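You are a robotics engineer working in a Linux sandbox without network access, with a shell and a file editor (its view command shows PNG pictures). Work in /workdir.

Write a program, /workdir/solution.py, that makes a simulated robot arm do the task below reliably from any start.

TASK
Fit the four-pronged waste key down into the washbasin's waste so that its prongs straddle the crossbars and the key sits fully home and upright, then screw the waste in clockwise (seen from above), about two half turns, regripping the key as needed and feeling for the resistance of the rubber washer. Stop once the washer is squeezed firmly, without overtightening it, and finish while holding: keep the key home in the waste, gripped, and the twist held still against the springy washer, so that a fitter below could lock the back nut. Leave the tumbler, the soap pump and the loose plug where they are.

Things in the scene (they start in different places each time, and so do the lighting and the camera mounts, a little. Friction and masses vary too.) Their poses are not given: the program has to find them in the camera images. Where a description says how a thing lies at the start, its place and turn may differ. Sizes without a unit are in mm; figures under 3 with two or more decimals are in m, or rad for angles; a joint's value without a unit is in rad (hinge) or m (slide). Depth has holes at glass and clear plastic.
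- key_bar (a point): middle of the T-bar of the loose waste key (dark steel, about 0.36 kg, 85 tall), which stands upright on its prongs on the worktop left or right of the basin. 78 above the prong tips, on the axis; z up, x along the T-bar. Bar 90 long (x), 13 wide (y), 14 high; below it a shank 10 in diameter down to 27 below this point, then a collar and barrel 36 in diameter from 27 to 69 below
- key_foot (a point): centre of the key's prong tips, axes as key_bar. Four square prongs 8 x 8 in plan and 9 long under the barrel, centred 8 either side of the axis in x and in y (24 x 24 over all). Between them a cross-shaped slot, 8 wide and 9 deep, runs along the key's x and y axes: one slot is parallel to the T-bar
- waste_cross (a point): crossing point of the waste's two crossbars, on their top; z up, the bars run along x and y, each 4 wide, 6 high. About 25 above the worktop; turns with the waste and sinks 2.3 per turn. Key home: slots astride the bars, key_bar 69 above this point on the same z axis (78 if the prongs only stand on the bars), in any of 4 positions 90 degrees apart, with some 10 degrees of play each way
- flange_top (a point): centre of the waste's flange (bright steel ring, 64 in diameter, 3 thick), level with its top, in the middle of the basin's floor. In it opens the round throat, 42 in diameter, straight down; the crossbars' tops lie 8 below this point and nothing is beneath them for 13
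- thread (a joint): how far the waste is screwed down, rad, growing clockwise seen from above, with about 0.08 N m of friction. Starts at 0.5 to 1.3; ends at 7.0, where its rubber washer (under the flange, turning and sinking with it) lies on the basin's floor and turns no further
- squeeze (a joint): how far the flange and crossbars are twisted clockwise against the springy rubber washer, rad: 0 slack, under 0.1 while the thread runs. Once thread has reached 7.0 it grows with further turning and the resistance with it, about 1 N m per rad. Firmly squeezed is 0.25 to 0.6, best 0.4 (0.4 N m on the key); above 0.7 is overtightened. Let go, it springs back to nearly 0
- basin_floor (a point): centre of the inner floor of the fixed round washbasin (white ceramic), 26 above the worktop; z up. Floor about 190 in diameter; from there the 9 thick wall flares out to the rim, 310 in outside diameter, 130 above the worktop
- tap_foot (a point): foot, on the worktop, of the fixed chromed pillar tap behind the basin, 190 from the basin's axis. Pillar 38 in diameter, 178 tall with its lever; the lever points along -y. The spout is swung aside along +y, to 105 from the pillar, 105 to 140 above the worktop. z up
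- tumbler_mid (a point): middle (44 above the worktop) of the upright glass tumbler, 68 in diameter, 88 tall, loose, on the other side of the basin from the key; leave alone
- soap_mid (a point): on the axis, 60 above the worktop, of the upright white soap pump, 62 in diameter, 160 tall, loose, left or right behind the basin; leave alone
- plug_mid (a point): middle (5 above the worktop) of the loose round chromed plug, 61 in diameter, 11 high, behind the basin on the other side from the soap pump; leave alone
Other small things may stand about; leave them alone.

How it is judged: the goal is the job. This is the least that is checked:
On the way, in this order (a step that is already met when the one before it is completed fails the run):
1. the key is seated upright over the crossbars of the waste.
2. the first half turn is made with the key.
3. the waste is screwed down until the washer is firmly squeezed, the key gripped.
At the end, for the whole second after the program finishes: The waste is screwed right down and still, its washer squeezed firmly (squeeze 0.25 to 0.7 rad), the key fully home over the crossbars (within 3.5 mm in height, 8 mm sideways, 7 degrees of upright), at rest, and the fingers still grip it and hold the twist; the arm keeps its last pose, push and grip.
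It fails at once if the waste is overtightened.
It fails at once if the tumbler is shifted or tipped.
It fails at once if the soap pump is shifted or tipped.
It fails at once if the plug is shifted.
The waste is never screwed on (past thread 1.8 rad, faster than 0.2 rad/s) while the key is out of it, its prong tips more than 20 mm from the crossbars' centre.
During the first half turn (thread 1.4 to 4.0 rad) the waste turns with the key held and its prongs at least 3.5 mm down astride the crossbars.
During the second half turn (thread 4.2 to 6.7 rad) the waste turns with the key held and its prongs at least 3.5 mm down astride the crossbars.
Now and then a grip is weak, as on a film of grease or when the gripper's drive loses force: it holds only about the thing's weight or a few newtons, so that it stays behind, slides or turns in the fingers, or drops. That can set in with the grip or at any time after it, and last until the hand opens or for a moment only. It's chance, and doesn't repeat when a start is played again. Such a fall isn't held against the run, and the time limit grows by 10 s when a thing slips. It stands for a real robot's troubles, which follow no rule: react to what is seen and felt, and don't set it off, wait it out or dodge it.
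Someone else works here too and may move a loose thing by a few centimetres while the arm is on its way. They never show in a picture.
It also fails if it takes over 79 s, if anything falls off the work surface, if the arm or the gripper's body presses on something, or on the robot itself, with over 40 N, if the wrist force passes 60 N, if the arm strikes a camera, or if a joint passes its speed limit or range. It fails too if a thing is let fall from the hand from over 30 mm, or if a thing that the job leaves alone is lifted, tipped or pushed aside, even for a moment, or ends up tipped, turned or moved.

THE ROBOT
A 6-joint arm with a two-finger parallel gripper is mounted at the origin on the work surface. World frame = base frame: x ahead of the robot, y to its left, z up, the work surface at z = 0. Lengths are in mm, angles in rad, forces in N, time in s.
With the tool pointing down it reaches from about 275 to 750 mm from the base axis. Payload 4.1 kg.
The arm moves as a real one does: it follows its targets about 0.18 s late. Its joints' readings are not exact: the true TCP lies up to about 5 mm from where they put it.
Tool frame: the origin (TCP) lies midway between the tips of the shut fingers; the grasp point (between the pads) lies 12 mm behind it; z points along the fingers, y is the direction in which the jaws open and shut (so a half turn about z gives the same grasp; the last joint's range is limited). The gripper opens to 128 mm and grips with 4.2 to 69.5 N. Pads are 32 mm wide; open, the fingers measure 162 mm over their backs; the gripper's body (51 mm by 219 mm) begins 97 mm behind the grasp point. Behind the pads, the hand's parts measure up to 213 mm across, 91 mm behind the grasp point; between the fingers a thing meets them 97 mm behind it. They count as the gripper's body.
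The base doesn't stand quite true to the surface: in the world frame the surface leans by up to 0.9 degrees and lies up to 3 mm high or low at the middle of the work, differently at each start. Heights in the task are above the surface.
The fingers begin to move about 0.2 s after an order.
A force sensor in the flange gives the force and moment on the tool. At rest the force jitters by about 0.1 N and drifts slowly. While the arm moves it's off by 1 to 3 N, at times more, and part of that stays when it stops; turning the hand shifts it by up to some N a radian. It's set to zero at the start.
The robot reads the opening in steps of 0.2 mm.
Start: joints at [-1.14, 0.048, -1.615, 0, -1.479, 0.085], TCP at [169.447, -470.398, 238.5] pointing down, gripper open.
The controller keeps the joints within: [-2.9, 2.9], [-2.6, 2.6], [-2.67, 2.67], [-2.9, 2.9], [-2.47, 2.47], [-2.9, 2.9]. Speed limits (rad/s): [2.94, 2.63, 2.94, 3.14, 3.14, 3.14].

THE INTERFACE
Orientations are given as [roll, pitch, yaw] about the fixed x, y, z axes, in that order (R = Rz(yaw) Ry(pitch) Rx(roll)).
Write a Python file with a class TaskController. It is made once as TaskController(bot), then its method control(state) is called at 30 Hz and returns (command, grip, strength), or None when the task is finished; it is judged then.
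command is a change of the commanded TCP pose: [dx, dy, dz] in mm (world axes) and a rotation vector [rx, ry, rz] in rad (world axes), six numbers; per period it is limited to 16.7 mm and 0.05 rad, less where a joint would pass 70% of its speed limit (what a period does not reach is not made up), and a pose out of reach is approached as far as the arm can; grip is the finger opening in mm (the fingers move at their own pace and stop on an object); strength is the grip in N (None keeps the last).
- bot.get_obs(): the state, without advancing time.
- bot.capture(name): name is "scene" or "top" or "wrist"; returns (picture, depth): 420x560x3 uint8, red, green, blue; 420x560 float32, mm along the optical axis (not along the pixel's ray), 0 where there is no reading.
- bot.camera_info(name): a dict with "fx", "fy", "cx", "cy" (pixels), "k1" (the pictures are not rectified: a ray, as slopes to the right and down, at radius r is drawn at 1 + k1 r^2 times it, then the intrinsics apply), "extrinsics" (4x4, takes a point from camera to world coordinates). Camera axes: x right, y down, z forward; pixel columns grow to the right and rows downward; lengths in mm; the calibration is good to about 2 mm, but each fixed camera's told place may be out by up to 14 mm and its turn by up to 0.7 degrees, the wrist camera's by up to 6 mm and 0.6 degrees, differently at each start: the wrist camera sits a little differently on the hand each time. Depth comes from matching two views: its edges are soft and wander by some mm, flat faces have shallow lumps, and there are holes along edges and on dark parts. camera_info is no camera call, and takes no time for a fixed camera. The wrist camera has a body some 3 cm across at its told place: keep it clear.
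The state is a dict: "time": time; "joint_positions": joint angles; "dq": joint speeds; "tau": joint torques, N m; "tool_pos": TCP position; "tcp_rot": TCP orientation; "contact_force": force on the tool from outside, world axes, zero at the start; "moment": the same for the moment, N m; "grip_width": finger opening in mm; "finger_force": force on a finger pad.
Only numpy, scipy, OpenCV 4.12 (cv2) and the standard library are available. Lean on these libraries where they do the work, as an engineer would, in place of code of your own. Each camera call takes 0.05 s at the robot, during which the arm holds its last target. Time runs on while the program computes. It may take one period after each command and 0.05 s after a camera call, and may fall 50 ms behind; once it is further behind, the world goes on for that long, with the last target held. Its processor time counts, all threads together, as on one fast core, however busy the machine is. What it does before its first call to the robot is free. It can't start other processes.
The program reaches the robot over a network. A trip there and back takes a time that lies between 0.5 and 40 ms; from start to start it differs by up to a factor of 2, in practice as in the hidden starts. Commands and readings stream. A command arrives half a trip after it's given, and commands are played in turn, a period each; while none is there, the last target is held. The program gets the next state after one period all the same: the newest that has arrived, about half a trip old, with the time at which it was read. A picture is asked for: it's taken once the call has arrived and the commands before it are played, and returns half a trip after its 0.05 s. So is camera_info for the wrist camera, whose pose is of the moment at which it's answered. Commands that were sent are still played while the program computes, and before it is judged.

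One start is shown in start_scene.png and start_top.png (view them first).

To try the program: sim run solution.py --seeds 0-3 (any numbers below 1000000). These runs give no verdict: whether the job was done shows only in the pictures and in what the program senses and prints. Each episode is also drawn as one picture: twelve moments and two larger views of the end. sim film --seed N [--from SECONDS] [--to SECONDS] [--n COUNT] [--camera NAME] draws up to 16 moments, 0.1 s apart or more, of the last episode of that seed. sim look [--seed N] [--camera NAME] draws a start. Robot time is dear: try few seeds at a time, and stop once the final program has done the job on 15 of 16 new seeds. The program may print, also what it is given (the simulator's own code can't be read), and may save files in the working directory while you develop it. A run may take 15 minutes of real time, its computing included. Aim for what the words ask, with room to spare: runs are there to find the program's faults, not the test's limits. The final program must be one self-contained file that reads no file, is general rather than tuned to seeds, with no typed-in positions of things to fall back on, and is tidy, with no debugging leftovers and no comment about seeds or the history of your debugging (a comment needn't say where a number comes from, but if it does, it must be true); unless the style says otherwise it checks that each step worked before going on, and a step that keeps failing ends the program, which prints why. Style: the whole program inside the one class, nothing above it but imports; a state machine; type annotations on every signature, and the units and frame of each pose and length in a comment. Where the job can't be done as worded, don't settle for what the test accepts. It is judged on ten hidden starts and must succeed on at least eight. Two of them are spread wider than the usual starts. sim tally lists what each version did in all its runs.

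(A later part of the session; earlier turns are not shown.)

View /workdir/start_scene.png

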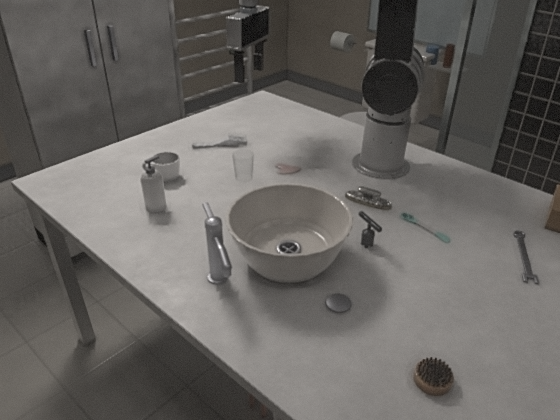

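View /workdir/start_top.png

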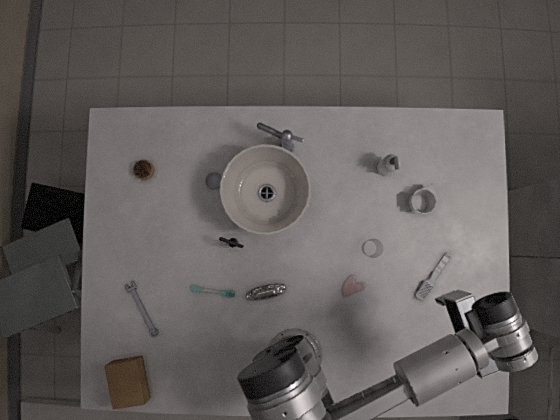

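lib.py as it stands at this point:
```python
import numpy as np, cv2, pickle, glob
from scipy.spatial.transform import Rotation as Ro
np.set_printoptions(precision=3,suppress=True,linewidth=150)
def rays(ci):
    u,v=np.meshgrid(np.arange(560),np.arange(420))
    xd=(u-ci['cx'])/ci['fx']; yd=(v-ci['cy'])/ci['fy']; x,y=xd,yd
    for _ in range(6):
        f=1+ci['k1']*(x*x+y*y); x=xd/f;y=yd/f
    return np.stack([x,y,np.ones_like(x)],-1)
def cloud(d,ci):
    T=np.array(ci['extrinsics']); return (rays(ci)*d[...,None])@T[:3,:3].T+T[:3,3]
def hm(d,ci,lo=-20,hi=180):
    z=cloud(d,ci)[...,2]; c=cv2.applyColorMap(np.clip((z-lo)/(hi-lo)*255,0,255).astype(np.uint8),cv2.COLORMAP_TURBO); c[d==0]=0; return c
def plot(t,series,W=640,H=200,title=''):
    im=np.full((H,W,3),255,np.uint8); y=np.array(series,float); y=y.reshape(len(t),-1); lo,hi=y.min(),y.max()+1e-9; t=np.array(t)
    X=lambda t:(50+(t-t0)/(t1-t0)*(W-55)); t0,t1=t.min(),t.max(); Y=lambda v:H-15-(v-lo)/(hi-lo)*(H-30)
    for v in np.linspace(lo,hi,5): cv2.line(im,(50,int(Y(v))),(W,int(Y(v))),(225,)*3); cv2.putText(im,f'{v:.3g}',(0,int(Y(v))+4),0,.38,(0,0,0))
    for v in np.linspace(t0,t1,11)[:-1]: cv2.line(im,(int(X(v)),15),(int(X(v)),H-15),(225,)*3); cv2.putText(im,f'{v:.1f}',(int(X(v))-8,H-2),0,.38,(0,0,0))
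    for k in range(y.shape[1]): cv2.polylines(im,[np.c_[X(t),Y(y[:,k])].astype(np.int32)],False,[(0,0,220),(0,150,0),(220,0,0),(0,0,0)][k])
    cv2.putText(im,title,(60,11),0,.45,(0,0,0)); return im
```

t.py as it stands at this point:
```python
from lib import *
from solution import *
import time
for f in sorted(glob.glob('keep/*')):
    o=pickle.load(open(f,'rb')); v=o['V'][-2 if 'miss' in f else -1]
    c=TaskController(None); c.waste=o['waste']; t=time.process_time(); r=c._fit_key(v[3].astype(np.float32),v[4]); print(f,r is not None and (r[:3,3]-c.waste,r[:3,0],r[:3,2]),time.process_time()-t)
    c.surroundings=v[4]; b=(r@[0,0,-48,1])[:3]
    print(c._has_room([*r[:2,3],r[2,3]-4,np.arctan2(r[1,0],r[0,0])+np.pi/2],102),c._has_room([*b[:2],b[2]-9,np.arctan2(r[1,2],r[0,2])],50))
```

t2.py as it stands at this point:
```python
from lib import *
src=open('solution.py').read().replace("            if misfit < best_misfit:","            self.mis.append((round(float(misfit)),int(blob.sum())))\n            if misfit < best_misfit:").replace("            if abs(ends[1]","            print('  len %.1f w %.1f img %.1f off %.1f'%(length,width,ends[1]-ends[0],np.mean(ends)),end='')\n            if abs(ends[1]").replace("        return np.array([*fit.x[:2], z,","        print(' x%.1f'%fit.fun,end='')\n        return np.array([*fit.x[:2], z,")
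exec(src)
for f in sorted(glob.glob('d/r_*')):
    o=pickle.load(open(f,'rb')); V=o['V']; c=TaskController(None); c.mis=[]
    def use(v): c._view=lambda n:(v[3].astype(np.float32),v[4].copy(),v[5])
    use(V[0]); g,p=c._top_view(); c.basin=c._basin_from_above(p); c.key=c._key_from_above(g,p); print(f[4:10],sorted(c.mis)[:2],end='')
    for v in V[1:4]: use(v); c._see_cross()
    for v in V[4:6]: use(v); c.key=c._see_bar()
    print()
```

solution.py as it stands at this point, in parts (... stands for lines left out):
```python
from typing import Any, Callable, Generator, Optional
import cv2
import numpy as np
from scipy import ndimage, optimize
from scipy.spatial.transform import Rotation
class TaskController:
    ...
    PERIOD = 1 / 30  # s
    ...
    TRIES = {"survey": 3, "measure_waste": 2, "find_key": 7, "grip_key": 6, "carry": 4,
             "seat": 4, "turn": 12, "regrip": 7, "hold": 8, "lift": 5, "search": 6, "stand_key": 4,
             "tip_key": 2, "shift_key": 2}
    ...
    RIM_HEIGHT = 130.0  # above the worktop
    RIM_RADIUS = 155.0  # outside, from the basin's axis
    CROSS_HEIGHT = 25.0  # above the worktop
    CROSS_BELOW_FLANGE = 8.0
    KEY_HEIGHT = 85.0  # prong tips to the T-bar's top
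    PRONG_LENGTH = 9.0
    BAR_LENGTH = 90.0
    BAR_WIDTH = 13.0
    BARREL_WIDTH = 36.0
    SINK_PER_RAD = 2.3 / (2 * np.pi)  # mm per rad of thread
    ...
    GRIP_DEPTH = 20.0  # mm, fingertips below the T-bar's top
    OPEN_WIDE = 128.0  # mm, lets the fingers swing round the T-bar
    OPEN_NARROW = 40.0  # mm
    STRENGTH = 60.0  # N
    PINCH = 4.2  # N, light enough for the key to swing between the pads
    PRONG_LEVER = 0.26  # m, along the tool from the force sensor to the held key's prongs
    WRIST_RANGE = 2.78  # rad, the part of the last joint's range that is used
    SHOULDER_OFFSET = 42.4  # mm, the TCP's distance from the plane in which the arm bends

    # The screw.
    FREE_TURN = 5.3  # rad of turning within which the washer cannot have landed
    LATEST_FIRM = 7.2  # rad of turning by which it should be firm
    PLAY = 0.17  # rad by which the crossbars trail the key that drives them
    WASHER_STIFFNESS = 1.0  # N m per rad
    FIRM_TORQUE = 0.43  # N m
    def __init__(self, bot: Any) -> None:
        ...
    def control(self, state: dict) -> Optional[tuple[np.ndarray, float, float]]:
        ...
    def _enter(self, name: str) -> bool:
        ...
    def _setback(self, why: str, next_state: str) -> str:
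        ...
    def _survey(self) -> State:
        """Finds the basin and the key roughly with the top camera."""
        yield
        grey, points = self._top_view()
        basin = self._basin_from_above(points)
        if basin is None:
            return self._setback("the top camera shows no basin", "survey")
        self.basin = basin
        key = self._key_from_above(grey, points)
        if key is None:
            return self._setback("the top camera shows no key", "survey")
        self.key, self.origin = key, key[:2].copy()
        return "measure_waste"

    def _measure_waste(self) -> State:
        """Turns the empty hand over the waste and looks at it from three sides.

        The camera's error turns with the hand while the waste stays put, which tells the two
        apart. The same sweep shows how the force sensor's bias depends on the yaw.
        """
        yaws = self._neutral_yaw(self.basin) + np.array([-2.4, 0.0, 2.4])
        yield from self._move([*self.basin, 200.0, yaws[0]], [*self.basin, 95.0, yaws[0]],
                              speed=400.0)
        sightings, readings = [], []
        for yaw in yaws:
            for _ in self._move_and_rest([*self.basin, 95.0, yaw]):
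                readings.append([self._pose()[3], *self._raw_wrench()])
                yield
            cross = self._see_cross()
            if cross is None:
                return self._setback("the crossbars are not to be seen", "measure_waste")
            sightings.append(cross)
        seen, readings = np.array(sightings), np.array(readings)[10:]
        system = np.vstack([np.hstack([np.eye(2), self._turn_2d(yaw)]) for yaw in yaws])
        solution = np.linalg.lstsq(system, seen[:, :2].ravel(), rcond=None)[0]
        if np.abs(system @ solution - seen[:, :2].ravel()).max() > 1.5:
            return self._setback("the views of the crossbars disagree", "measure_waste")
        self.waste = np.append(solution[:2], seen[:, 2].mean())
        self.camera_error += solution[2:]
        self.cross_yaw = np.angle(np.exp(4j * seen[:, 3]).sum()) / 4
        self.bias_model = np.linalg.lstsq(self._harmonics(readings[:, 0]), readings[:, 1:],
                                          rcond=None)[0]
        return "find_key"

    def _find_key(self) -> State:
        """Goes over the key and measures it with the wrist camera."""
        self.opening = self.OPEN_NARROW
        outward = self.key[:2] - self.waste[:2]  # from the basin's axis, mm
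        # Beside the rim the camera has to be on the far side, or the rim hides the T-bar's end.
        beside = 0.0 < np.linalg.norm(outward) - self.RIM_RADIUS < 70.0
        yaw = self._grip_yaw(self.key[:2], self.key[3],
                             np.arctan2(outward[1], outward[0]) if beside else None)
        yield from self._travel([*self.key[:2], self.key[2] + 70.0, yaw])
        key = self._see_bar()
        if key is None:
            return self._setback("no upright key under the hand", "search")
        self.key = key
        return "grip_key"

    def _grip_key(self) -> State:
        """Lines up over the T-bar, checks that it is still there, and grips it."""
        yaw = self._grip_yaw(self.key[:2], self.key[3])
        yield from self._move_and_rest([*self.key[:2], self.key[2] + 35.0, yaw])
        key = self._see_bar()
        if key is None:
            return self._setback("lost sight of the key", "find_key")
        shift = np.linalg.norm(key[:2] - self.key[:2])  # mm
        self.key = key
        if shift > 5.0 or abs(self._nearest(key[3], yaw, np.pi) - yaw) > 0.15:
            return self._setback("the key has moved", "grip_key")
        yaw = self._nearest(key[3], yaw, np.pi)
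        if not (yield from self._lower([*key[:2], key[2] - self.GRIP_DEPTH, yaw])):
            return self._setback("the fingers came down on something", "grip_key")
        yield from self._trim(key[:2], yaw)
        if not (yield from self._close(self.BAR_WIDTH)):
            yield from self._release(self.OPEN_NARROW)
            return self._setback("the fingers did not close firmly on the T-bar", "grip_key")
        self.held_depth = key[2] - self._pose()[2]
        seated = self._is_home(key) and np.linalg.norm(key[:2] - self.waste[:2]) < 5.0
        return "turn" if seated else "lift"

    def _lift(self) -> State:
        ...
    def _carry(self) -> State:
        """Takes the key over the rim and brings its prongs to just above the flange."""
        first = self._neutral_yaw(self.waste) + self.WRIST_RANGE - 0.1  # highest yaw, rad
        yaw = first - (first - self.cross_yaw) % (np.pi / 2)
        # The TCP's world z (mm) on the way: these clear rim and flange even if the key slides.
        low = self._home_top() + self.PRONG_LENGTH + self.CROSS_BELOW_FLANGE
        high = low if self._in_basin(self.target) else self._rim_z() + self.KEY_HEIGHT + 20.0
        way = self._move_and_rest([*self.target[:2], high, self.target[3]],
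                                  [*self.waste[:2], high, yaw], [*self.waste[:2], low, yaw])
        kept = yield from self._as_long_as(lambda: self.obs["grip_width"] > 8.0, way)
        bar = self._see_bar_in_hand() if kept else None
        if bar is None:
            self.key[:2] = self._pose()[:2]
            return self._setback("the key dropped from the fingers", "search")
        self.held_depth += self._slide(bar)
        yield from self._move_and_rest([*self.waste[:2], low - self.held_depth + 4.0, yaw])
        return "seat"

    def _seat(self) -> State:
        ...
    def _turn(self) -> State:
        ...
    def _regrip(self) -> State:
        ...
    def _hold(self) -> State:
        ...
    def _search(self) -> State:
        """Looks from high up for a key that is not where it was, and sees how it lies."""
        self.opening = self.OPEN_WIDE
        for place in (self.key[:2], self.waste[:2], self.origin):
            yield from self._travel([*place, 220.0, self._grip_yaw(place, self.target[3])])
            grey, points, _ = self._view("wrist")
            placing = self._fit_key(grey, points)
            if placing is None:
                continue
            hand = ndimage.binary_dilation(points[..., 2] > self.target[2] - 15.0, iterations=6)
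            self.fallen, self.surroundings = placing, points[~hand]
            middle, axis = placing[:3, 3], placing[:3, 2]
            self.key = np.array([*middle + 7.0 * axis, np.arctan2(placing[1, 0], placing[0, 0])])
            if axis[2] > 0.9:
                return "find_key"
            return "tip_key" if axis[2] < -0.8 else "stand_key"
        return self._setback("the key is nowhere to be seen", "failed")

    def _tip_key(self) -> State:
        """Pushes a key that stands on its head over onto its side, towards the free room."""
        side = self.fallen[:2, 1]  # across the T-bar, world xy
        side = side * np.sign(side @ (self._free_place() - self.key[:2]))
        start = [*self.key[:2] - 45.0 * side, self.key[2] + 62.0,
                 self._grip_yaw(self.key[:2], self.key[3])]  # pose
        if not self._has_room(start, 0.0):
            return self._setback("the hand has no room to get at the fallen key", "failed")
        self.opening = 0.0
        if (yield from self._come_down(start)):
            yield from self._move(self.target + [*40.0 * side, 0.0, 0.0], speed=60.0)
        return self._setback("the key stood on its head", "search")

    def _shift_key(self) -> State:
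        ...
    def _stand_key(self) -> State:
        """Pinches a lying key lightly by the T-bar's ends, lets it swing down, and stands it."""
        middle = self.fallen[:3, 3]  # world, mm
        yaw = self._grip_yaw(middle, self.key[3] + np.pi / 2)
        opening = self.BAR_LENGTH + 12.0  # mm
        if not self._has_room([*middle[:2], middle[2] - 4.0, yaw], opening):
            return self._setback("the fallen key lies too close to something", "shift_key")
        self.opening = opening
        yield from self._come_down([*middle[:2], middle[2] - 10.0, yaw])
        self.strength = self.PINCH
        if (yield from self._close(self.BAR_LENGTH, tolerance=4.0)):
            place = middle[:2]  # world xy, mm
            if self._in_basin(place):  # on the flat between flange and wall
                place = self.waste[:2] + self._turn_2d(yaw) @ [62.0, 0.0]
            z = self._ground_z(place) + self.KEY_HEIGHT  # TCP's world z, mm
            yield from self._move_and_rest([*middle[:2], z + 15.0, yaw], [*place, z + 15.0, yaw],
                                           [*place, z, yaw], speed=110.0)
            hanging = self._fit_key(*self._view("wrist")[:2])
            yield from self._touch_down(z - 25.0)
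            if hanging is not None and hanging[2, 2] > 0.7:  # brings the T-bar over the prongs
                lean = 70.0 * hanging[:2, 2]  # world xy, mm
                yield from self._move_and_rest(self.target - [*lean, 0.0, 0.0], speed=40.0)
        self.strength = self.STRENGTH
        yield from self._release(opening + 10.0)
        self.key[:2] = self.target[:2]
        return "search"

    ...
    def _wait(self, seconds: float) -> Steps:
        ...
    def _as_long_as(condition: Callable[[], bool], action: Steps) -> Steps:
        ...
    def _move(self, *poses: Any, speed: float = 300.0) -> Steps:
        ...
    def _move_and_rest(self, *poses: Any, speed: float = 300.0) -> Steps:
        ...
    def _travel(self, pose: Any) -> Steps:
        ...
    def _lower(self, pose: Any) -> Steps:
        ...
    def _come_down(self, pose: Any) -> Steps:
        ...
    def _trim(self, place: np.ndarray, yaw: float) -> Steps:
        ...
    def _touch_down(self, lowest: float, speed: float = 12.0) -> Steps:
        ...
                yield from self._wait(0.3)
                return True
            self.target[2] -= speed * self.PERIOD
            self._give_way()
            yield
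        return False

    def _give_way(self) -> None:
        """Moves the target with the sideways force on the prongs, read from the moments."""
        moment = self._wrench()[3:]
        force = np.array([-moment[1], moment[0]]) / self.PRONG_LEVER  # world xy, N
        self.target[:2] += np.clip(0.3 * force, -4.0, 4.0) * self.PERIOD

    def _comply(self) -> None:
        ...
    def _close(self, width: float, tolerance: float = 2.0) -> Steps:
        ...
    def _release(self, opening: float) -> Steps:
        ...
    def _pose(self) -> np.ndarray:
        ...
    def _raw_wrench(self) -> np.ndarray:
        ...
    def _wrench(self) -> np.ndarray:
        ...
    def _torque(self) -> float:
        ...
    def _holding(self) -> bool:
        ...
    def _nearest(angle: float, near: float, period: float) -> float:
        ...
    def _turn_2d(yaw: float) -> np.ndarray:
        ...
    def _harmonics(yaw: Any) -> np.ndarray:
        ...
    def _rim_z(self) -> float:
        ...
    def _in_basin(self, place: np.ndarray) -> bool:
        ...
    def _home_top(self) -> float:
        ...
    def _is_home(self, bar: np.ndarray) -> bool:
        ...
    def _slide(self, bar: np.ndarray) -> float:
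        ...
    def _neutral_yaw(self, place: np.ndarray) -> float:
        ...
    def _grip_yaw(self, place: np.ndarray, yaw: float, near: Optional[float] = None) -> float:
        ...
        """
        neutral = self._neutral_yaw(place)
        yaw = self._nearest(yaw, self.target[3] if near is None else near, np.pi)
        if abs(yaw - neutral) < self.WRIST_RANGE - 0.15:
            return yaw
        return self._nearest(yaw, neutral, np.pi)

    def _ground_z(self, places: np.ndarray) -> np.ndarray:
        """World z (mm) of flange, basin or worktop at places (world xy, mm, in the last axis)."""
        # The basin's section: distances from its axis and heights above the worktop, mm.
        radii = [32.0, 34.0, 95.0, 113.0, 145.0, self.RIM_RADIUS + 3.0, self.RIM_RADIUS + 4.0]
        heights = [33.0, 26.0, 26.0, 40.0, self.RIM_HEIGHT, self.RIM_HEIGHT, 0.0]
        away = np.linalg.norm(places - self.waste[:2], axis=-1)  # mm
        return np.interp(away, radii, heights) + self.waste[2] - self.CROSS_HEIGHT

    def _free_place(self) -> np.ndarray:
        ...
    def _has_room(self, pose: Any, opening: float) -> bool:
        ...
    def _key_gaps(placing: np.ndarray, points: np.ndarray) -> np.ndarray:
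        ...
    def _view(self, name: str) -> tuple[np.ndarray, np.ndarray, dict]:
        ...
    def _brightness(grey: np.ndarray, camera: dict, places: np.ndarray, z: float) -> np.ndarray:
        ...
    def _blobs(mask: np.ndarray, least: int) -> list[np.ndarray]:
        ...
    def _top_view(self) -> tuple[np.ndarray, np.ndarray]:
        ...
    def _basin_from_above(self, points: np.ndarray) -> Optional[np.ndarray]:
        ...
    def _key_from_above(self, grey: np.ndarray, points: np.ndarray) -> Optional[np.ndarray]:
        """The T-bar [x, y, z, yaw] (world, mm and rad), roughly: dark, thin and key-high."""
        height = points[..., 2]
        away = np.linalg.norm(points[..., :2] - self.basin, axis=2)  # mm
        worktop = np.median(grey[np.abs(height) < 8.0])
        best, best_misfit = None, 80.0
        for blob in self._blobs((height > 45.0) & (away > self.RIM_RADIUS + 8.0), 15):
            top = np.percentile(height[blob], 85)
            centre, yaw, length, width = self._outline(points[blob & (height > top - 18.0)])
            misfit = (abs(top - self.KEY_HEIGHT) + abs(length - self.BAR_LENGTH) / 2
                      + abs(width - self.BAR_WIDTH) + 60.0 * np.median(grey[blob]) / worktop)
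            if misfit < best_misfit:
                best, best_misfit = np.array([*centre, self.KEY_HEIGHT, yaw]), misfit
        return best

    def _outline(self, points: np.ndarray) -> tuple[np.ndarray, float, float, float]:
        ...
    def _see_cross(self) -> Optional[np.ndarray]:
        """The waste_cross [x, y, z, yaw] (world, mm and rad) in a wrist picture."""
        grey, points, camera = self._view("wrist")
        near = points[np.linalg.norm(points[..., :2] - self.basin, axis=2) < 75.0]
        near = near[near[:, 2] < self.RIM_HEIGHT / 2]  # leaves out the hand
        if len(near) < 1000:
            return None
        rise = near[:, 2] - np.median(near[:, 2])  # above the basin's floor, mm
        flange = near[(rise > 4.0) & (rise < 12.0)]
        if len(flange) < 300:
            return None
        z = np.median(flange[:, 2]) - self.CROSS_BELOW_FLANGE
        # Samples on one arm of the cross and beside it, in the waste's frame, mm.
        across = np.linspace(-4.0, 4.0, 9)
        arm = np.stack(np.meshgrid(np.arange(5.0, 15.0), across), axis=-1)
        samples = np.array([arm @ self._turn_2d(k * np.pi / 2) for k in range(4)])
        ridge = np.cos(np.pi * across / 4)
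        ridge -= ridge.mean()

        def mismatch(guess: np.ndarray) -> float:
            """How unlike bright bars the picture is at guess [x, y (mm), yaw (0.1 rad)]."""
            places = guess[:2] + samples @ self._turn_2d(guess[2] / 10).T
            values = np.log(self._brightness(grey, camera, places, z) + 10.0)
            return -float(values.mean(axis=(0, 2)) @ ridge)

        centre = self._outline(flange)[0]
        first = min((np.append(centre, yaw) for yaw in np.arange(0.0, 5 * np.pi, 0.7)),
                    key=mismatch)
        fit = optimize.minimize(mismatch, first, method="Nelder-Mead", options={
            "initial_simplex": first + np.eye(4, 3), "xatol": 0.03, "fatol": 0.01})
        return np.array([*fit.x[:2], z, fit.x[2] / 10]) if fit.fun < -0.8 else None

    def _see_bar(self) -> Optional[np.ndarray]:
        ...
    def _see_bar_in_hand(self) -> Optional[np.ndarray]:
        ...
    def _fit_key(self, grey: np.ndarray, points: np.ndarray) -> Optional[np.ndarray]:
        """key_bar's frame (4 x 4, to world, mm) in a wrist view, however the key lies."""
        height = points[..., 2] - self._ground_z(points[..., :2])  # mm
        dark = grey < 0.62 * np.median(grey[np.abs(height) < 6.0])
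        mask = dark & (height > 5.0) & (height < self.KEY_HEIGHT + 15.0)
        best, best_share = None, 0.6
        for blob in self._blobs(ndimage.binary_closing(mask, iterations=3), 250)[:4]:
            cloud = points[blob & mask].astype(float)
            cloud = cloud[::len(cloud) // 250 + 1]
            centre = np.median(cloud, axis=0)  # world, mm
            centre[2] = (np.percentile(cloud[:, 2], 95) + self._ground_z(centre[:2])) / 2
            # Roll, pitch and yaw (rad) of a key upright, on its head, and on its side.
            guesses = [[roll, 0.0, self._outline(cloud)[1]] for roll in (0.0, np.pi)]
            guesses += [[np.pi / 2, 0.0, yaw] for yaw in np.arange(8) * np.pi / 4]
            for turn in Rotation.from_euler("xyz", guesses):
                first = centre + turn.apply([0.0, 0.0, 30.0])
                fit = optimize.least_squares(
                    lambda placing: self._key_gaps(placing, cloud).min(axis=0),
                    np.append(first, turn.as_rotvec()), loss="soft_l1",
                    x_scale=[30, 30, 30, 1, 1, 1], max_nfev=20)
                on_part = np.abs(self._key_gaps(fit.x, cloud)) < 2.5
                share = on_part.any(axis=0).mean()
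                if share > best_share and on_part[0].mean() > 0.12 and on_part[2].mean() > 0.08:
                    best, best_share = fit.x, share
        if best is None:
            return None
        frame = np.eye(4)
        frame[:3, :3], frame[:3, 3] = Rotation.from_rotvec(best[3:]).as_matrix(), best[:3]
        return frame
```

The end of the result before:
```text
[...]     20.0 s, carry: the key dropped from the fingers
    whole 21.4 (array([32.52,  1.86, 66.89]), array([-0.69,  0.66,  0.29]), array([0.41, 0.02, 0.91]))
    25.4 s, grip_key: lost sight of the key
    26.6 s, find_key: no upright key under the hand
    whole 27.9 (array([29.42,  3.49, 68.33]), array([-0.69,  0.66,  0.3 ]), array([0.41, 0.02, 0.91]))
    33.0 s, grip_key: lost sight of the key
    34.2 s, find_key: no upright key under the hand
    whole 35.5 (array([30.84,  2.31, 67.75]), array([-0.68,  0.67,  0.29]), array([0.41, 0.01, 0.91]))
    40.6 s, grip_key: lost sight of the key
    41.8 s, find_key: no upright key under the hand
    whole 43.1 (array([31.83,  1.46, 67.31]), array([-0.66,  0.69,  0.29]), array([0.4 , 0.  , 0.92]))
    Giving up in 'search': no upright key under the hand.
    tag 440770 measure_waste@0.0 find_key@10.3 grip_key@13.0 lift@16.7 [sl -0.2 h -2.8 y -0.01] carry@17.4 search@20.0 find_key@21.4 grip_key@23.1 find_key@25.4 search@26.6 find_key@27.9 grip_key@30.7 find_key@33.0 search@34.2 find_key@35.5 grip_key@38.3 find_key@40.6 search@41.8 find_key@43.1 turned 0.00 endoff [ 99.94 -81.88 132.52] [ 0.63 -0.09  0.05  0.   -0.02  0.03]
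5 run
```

```bash
cd /workdir; sim film --seed 2 --from 27 --to 40.4 --n 8 | tee f.txt; cp $(grep -o '/workdir.*png' f.txt) m.png; python3 -c "
from lib import *
V=pickle.load(open('d/r_421793.pkl','rb'))['V']
cv2.imwrite('m2.png',cv2.resize(np.hstack([v[3][150:290,190:330] for v in V[1:6]]),None,fx=2,fy=2))"
```

View /workdir/m.png

View /workdir/m2.png

```text
picture: /workdir/pics/part_0_2.png
```

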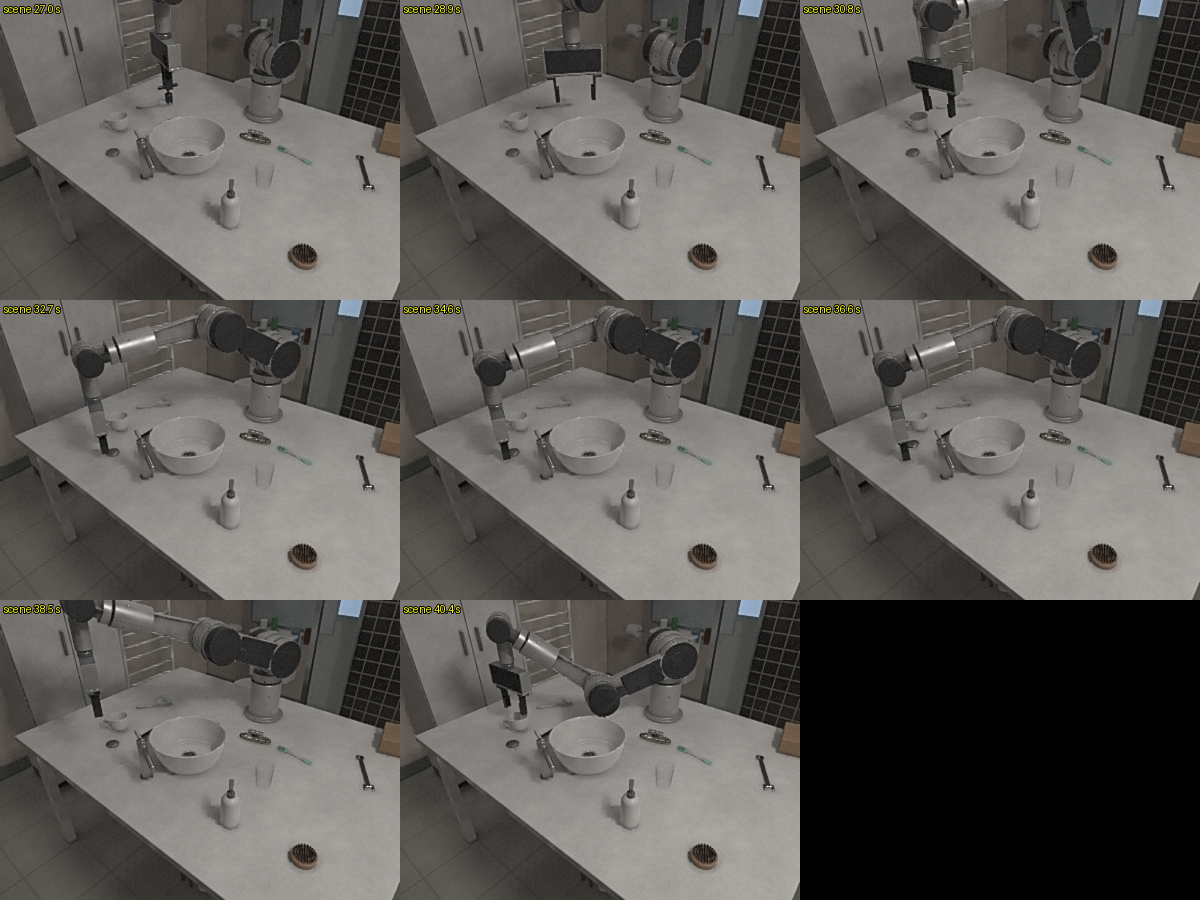

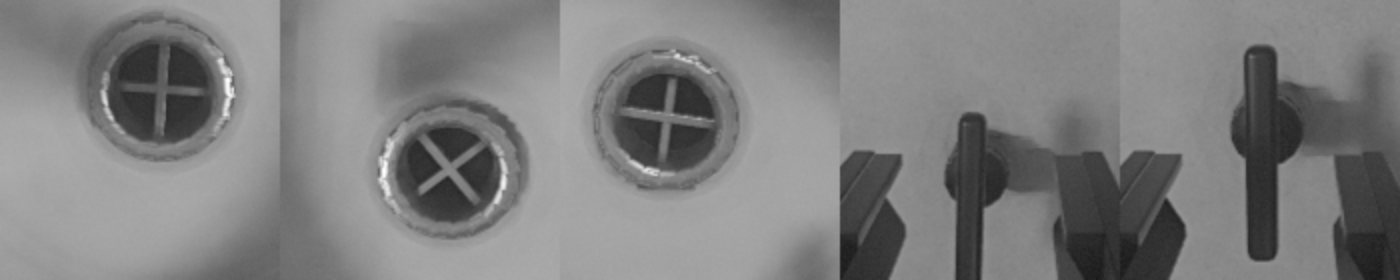

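```bash
cd /workdir; for t in 401203 394561 402901 440770; do cp d/r_$t.pkl keep/b_$t.pkl; done; python3 - <<'E'
s=open('solution.py').read()
def rep(a,b):
    global s
    assert a in s,a
    s=s.replace(a,b)
rep('''                on_part = np.abs(self._key_gaps(fit.x, cloud)) < 2.5
                share = on_part.any(axis=0).mean()
                if share > best_share and on_part[0].mean() > 0.12 and on_part[2].mean() > 0.08:
                    best, best_share = fit.x, share
        if best is None:
            return None
        frame = np.eye(4)
        frame[:3, :3], frame[:3, 3] = Rotation.from_rotvec(best[3:]).as_matrix(), best[:3]
        return frame
''','''                on_bar, on_shank, on_barrel = np.abs(self._key_gaps(fit.x, cloud)) < 2.5
                share = np.mean(on_bar | on_shank | on_barrel)
                if share <= best_share or on_bar.mean() < 0.2 or on_barrel.mean() < 0.08:
                    continue
                frame = np.eye(4)
                frame[:3, :3], frame[:3, 3] = Rotation.from_rotvec(fit.x[3:]).as_matrix(), fit.x[:3]
                # Other things can match a part of the key: the whole T-bar must be in view,
                # and the barrel must not sink into what it lies on.
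                span = np.ptp(np.percentile(cloud[on_bar] @ frame[:3, 0], [2, 98]))  # mm
                barrel = frame @ [0.0, 0.0, -48.0, 1.0]  # its middle, world, mm
                if span > 0.8 * self.BAR_LENGTH and barrel[2] > self._ground_z(barrel[:2]) + 9.0:
                    best, best_share = frame, share
        return best
''')
rep("best, best_share = None, 0.6","best, best_share = None, 0.7")
rep('''            if axis[2] > 0.9:
                return "find_key"
''','''            if not self.REACH[0] < np.hypot(*middle[:2]) < self.REACH[1]:
                return self._setback("the key is out of the arm's reach", "failed")
            if axis[2] > 0.8:
                return "find_key" if axis[2] > 0.99 else "straighten_key"
''')
rep('''        for place in (self.key[:2], self.waste[:2], self.origin):
''','''        places = [self.key[:2], self.waste[:2], self.origin]  # world xy, mm
        for place in places:
''') if False else None
rep('''    def _tip_key(''','''    def _straighten_key(self) -> State:
        """Leads a leaning key's T-bar over its prongs with a light pinch."""
        yaw = self._grip_yaw(self.key[:2], self.key[3])
        self.opening = self.OPEN_NARROW
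        yield from self._come_down([*self.fallen[:3, 3] - [0.0, 0.0, 8.0], yaw])
        self.strength = self.PINCH
        if (yield from self._close(self.BAR_WIDTH, tolerance=8.0)):
            yield from self._bring_upright(self.fallen)
        self.strength = self.STRENGTH
        yield from self._release(self.OPEN_NARROW)
        return self._setback("the key was leaning", "search")

    def _tip_key(''')
rep('''hanging[2, 2] > 0.7:  # brings the T-bar over the prongs
                lean = 70.0 * hanging[:2, 2]  # world xy, mm
                yield from self._move_and_rest(self.target - [*lean, 0.0, 0.0], speed=40.0)
''','''hanging[2, 2] > 0.7:
                yield from self._bring_upright(hanging)
''')
rep('''    def _give_way(''','''    def _bring_upright(self, frame: np.ndarray) -> Steps:
        """Moves the pinched T-bar over the prongs, given key_bar's frame (to world, mm)."""
        swing = 72.0 * (np.array([0.0, 0.0, 1.0]) - frame[:3, 2])  # world, mm
        yield from self._as_long_as(lambda: np.linalg.norm(self._wrench()[:3]) < 20.0,
                                    self._move_and_rest(self.target + [*swing, 0.0], speed=35.0))

    def _give_way(''')
rep('''    SHOULDER_OFFSET =''','''    REACH = (275.0, 740.0)  # mm from the base's axis
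    SHOULDER_OFFSET =''')
rep('''        beside = 0.0 < np.linalg.norm(outward) - self.RIM_RADIUS < 70.0
''','''        half = self._turn_2d(self.key[3]) @ [self.BAR_LENGTH / 2, 0.0]  # world xy, mm
        nearest = min(np.linalg.norm(outward + half), np.linalg.norm(outward - half))  # mm
        beside = nearest < self.RIM_RADIUS + 12.0 and not self._in_basin(self.key)
''')
rep('''        self.camera_error += solution[2:]
''','''        self.camera_error += solution[2:]
        self.key[:2] += self.waste[:2] - self.basin  # the top camera is as far out there
        self.origin = self.key[:2].copy()
''')
rep("self.key, self.origin = key, key[:2].copy()","self.key = key")
rep("fit.fun < -0.8","fit.fun < -0.5")
rep('''        for blob in self._blobs((height > 45.0) & (away > self.RIM_RADIUS + 8.0), 15):
''','''        tall = (height > 45.0) & (away > self.RIM_RADIUS + 8.0)
        for blob in self._blobs(ndimage.binary_dilation(tall, iterations=2), 80):
            blob &= tall
''')
rep("low - self.held_depth + 4.0, yaw])","low - self.held_depth + 4.0, yaw],\n                                       speed=35.0)")
rep('''        yaw = self._grip_yaw(self.key[:2], self.key[3])
        yield from self._move_and_rest([*self.key[:2], self.key[2] + 35.0, yaw])''','''        yaw = self._yaw_for_key()
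        yield from self._move_and_rest([*self.key[:2], self.key[2] + 35.0, yaw])''')
a=s.index("        outward = self.key[:2] - self.waste[:2]  # from"); b=s.index("        yield from self._travel([*self.key[:2], self.key[2] + 70.0, yaw])")
body=s[a:b]; s=s[:a]+s[b:]
rep("self.key[2] + 70.0, yaw])","self.key[2] + 70.0, self._yaw_for_key()])")
body=body.replace("        # Beside the rim the camera has to be on the far side, or the rim hides the T-bar's end.\n","").replace("yaw = self._grip_yaw","return self._grip_yaw").replace("                             np.arctan2","                              np.arctan2")
rep('''    def _ground_z(''','''    def _yaw_for_key(self) -> float:
        """The yaw (rad) for the upright key; where the rim could hide it, the camera is outside."""
'''+body+'''
    def _ground_z(''')
rep('''        yaw = self._yaw_for_key()
        yield from self._move_and_rest([*self.key[:2], self.key[2] + 35.0, yaw])''','''        yaw = self._nearest(self.key[3], self.target[3], np.pi)
        if abs(yaw - self._yaw_for_key()) > 1.0:
            return "find_key"  # the hand has to be turned round, which is done higher up
        yield from self._move_and_rest([*self.key[:2], self.key[2] + 35.0, yaw])''')
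open('solution.py','w').write(s)
E
cat > t.py <<'E'
from lib import *
exec(open('solution.py').read().replace("                    best, best_share = frame, share","                    best, best_share = frame, share; self.i=(round(share,2),round(span))"))
for f in sorted(glob.glob('keep/*')):
    o=pickle.load(open(f,'rb'))
    for v in o['V']:
      if v[2] in('search','stand_key'):
        c=TaskController(None); c.waste=o['waste']; r=c._fit_key(v[3].astype(np.float32),v[4]); print(f,round(v[0]),r is not None and (r[:3,3]-c.waste,r[:3,2],c.i))
for f in sorted(glob.glob('keep/b*')):
    o=pickle.load(open(f,'rb')); L=o['L']; i=[l[3] for l in L].index('lift'); print([ (L[j][4]-L[i-40][1])[:2] for j in range(i-24,i+1,6)])
E
python3 t.py; python3 t2.py | cut -c1-40
```

```text
keep/b_394561.pkl 21 (array([66.222, 54.835, 22.28 ]), array([ 0.787,  0.616, -0.001]), (np.float64(0.79), 80))
keep/b_394561.pkl 33 (array([-1.064, -0.845, 15.014]), array([ 0.778,  0.624, -0.071]), (np.float64(0.93), 85))
keep/b_394561.pkl 41 (array([51.753, 41.277, 92.286]), array([-0.011,  0.002,  1.   ]), (np.float64(0.75), 87))
keep/b_394561.pkl 45 (array([52.751, 42.774, 80.712]), array([0.014, 0.019, 1.   ]), (np.float64(0.88), 82))
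keep/b_401203.pkl 29 False
keep/b_402901.pkl 25 (array([ 57.346, -32.651,  20.258]), array([ 0.966,  0.259, -0.022]), (np.float64(0.78), 80))
keep/b_402901.pkl 36 (array([-0.285, -1.818, 15.14 ]), array([ 0.964,  0.252, -0.088]), (np.float64(0.94), 79))
keep/b_402901.pkl 44 False
keep/b_402901.pkl 48 (array([69.558, 16.671, 79.18 ]), array([0.048, 0.012, 0.999]), (np.float64(0.89), 82))
keep/b_440770.pkl 21 (array([32.524,  1.855, 66.89 ]), array([0.409, 0.024, 0.912]), (np.float64(0.88), 85))
keep/b_440770.pkl 28 (array([29.416,  3.487, 68.334]), array([0.412, 0.02 , 0.911]), (np.float64(0.9), 83))
keep/b_440770.pkl 35 (array([30.836,  2.311, 67.746]), array([0.408, 0.013, 0.913]), (np.float64(0.89), 83))
keep/b_440770.pkl 43 (array([31.829,  1.459, 67.306]), array([0.403, 0.002, 0.915]), (np.float64(0.89), 82))
keep/miss.pkl 21 False
keep/miss.pkl 22 False
keep/miss.pkl 24 False
keep/r_394561.pkl 28 (array([43.54 ,  8.863, 14.117]), array([-0.516,  0.849, -0.112]), (np.float64(0.9), 86))
keep/r_401203.pkl 24 (array([ -72.518, -244.152,  -18.523]), array([ 0.505, -0.832, -0.229]), (np.float64(0.91), 84))
keep/r_401328.pkl 27 (array([-82.266, 409.89 ,  58.04 ]), array([-0.031, -0.009,  0.999]), (np.float64(0.77), 81))
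keep/r_402901.pkl 22 (array([-17.663,  69.324,  10.355]), array([ 0.318,  0.926, -0.202]), (np.float64(0.96), 86))
keep/r_440770.pkl 22 (array([ 2.127, -2.258, 69.317]), array([0.021, 0.   , 1.   ]), (np.float64(0.85), 84))
[array([ 0.398, -0.629]), array([ 0.172, -0.439]), array([-0.428,  0.253]), array([-0.263,  0.196]), array([-0.247,  0.18 ])]
[array([ 0.152, -0.194]), array([ 0.051, -0.064]), array([-0.231,  0.205]), array([-0.266,  0.23 ]), array([-0.269,  0.256])]
[array([ 0.162, -0.143]), array([ 0.038, -0.084]), array([-0.281, -0.01 ]), array([-0.303,  0.044]), array([-0.296,  0.021])]
[array([ 0.337, -0.31 ]), array([ 0.241, -0.378]), array([-0.072, -0.136]), array([-0.075, -0.092]), array([-0.089, -0.094])]
371014 [(33, 81), (102, 28)] x-6.4 x-4.8
384634 [(27, 98), (103, 17)] x-5.2 x-6.2
391422 [(33, 109), (101, 31)] x-5.9 x-5.
394561 [(28, 99), (148, 284)] x-6.8 x-5.
401203 [(24, 95), (98, 20)] x-5.7 x-5.1 
401328 [(27, 104), (88, 15)] x-5.5 x-5.2
402901 [(39, 93), (116, 152)] x-3.1 x-3.
421793 [(38, 94), (97, 53)] x-1.7 x-2.4 
430676 [(28, 90), (102, 41)] x-5.1 x-5.9
440770 [(34, 102), (138, 26)] x-5.1 x-5.
443990 [(31, 120), (100, 165)] x-5.0 x-6
```

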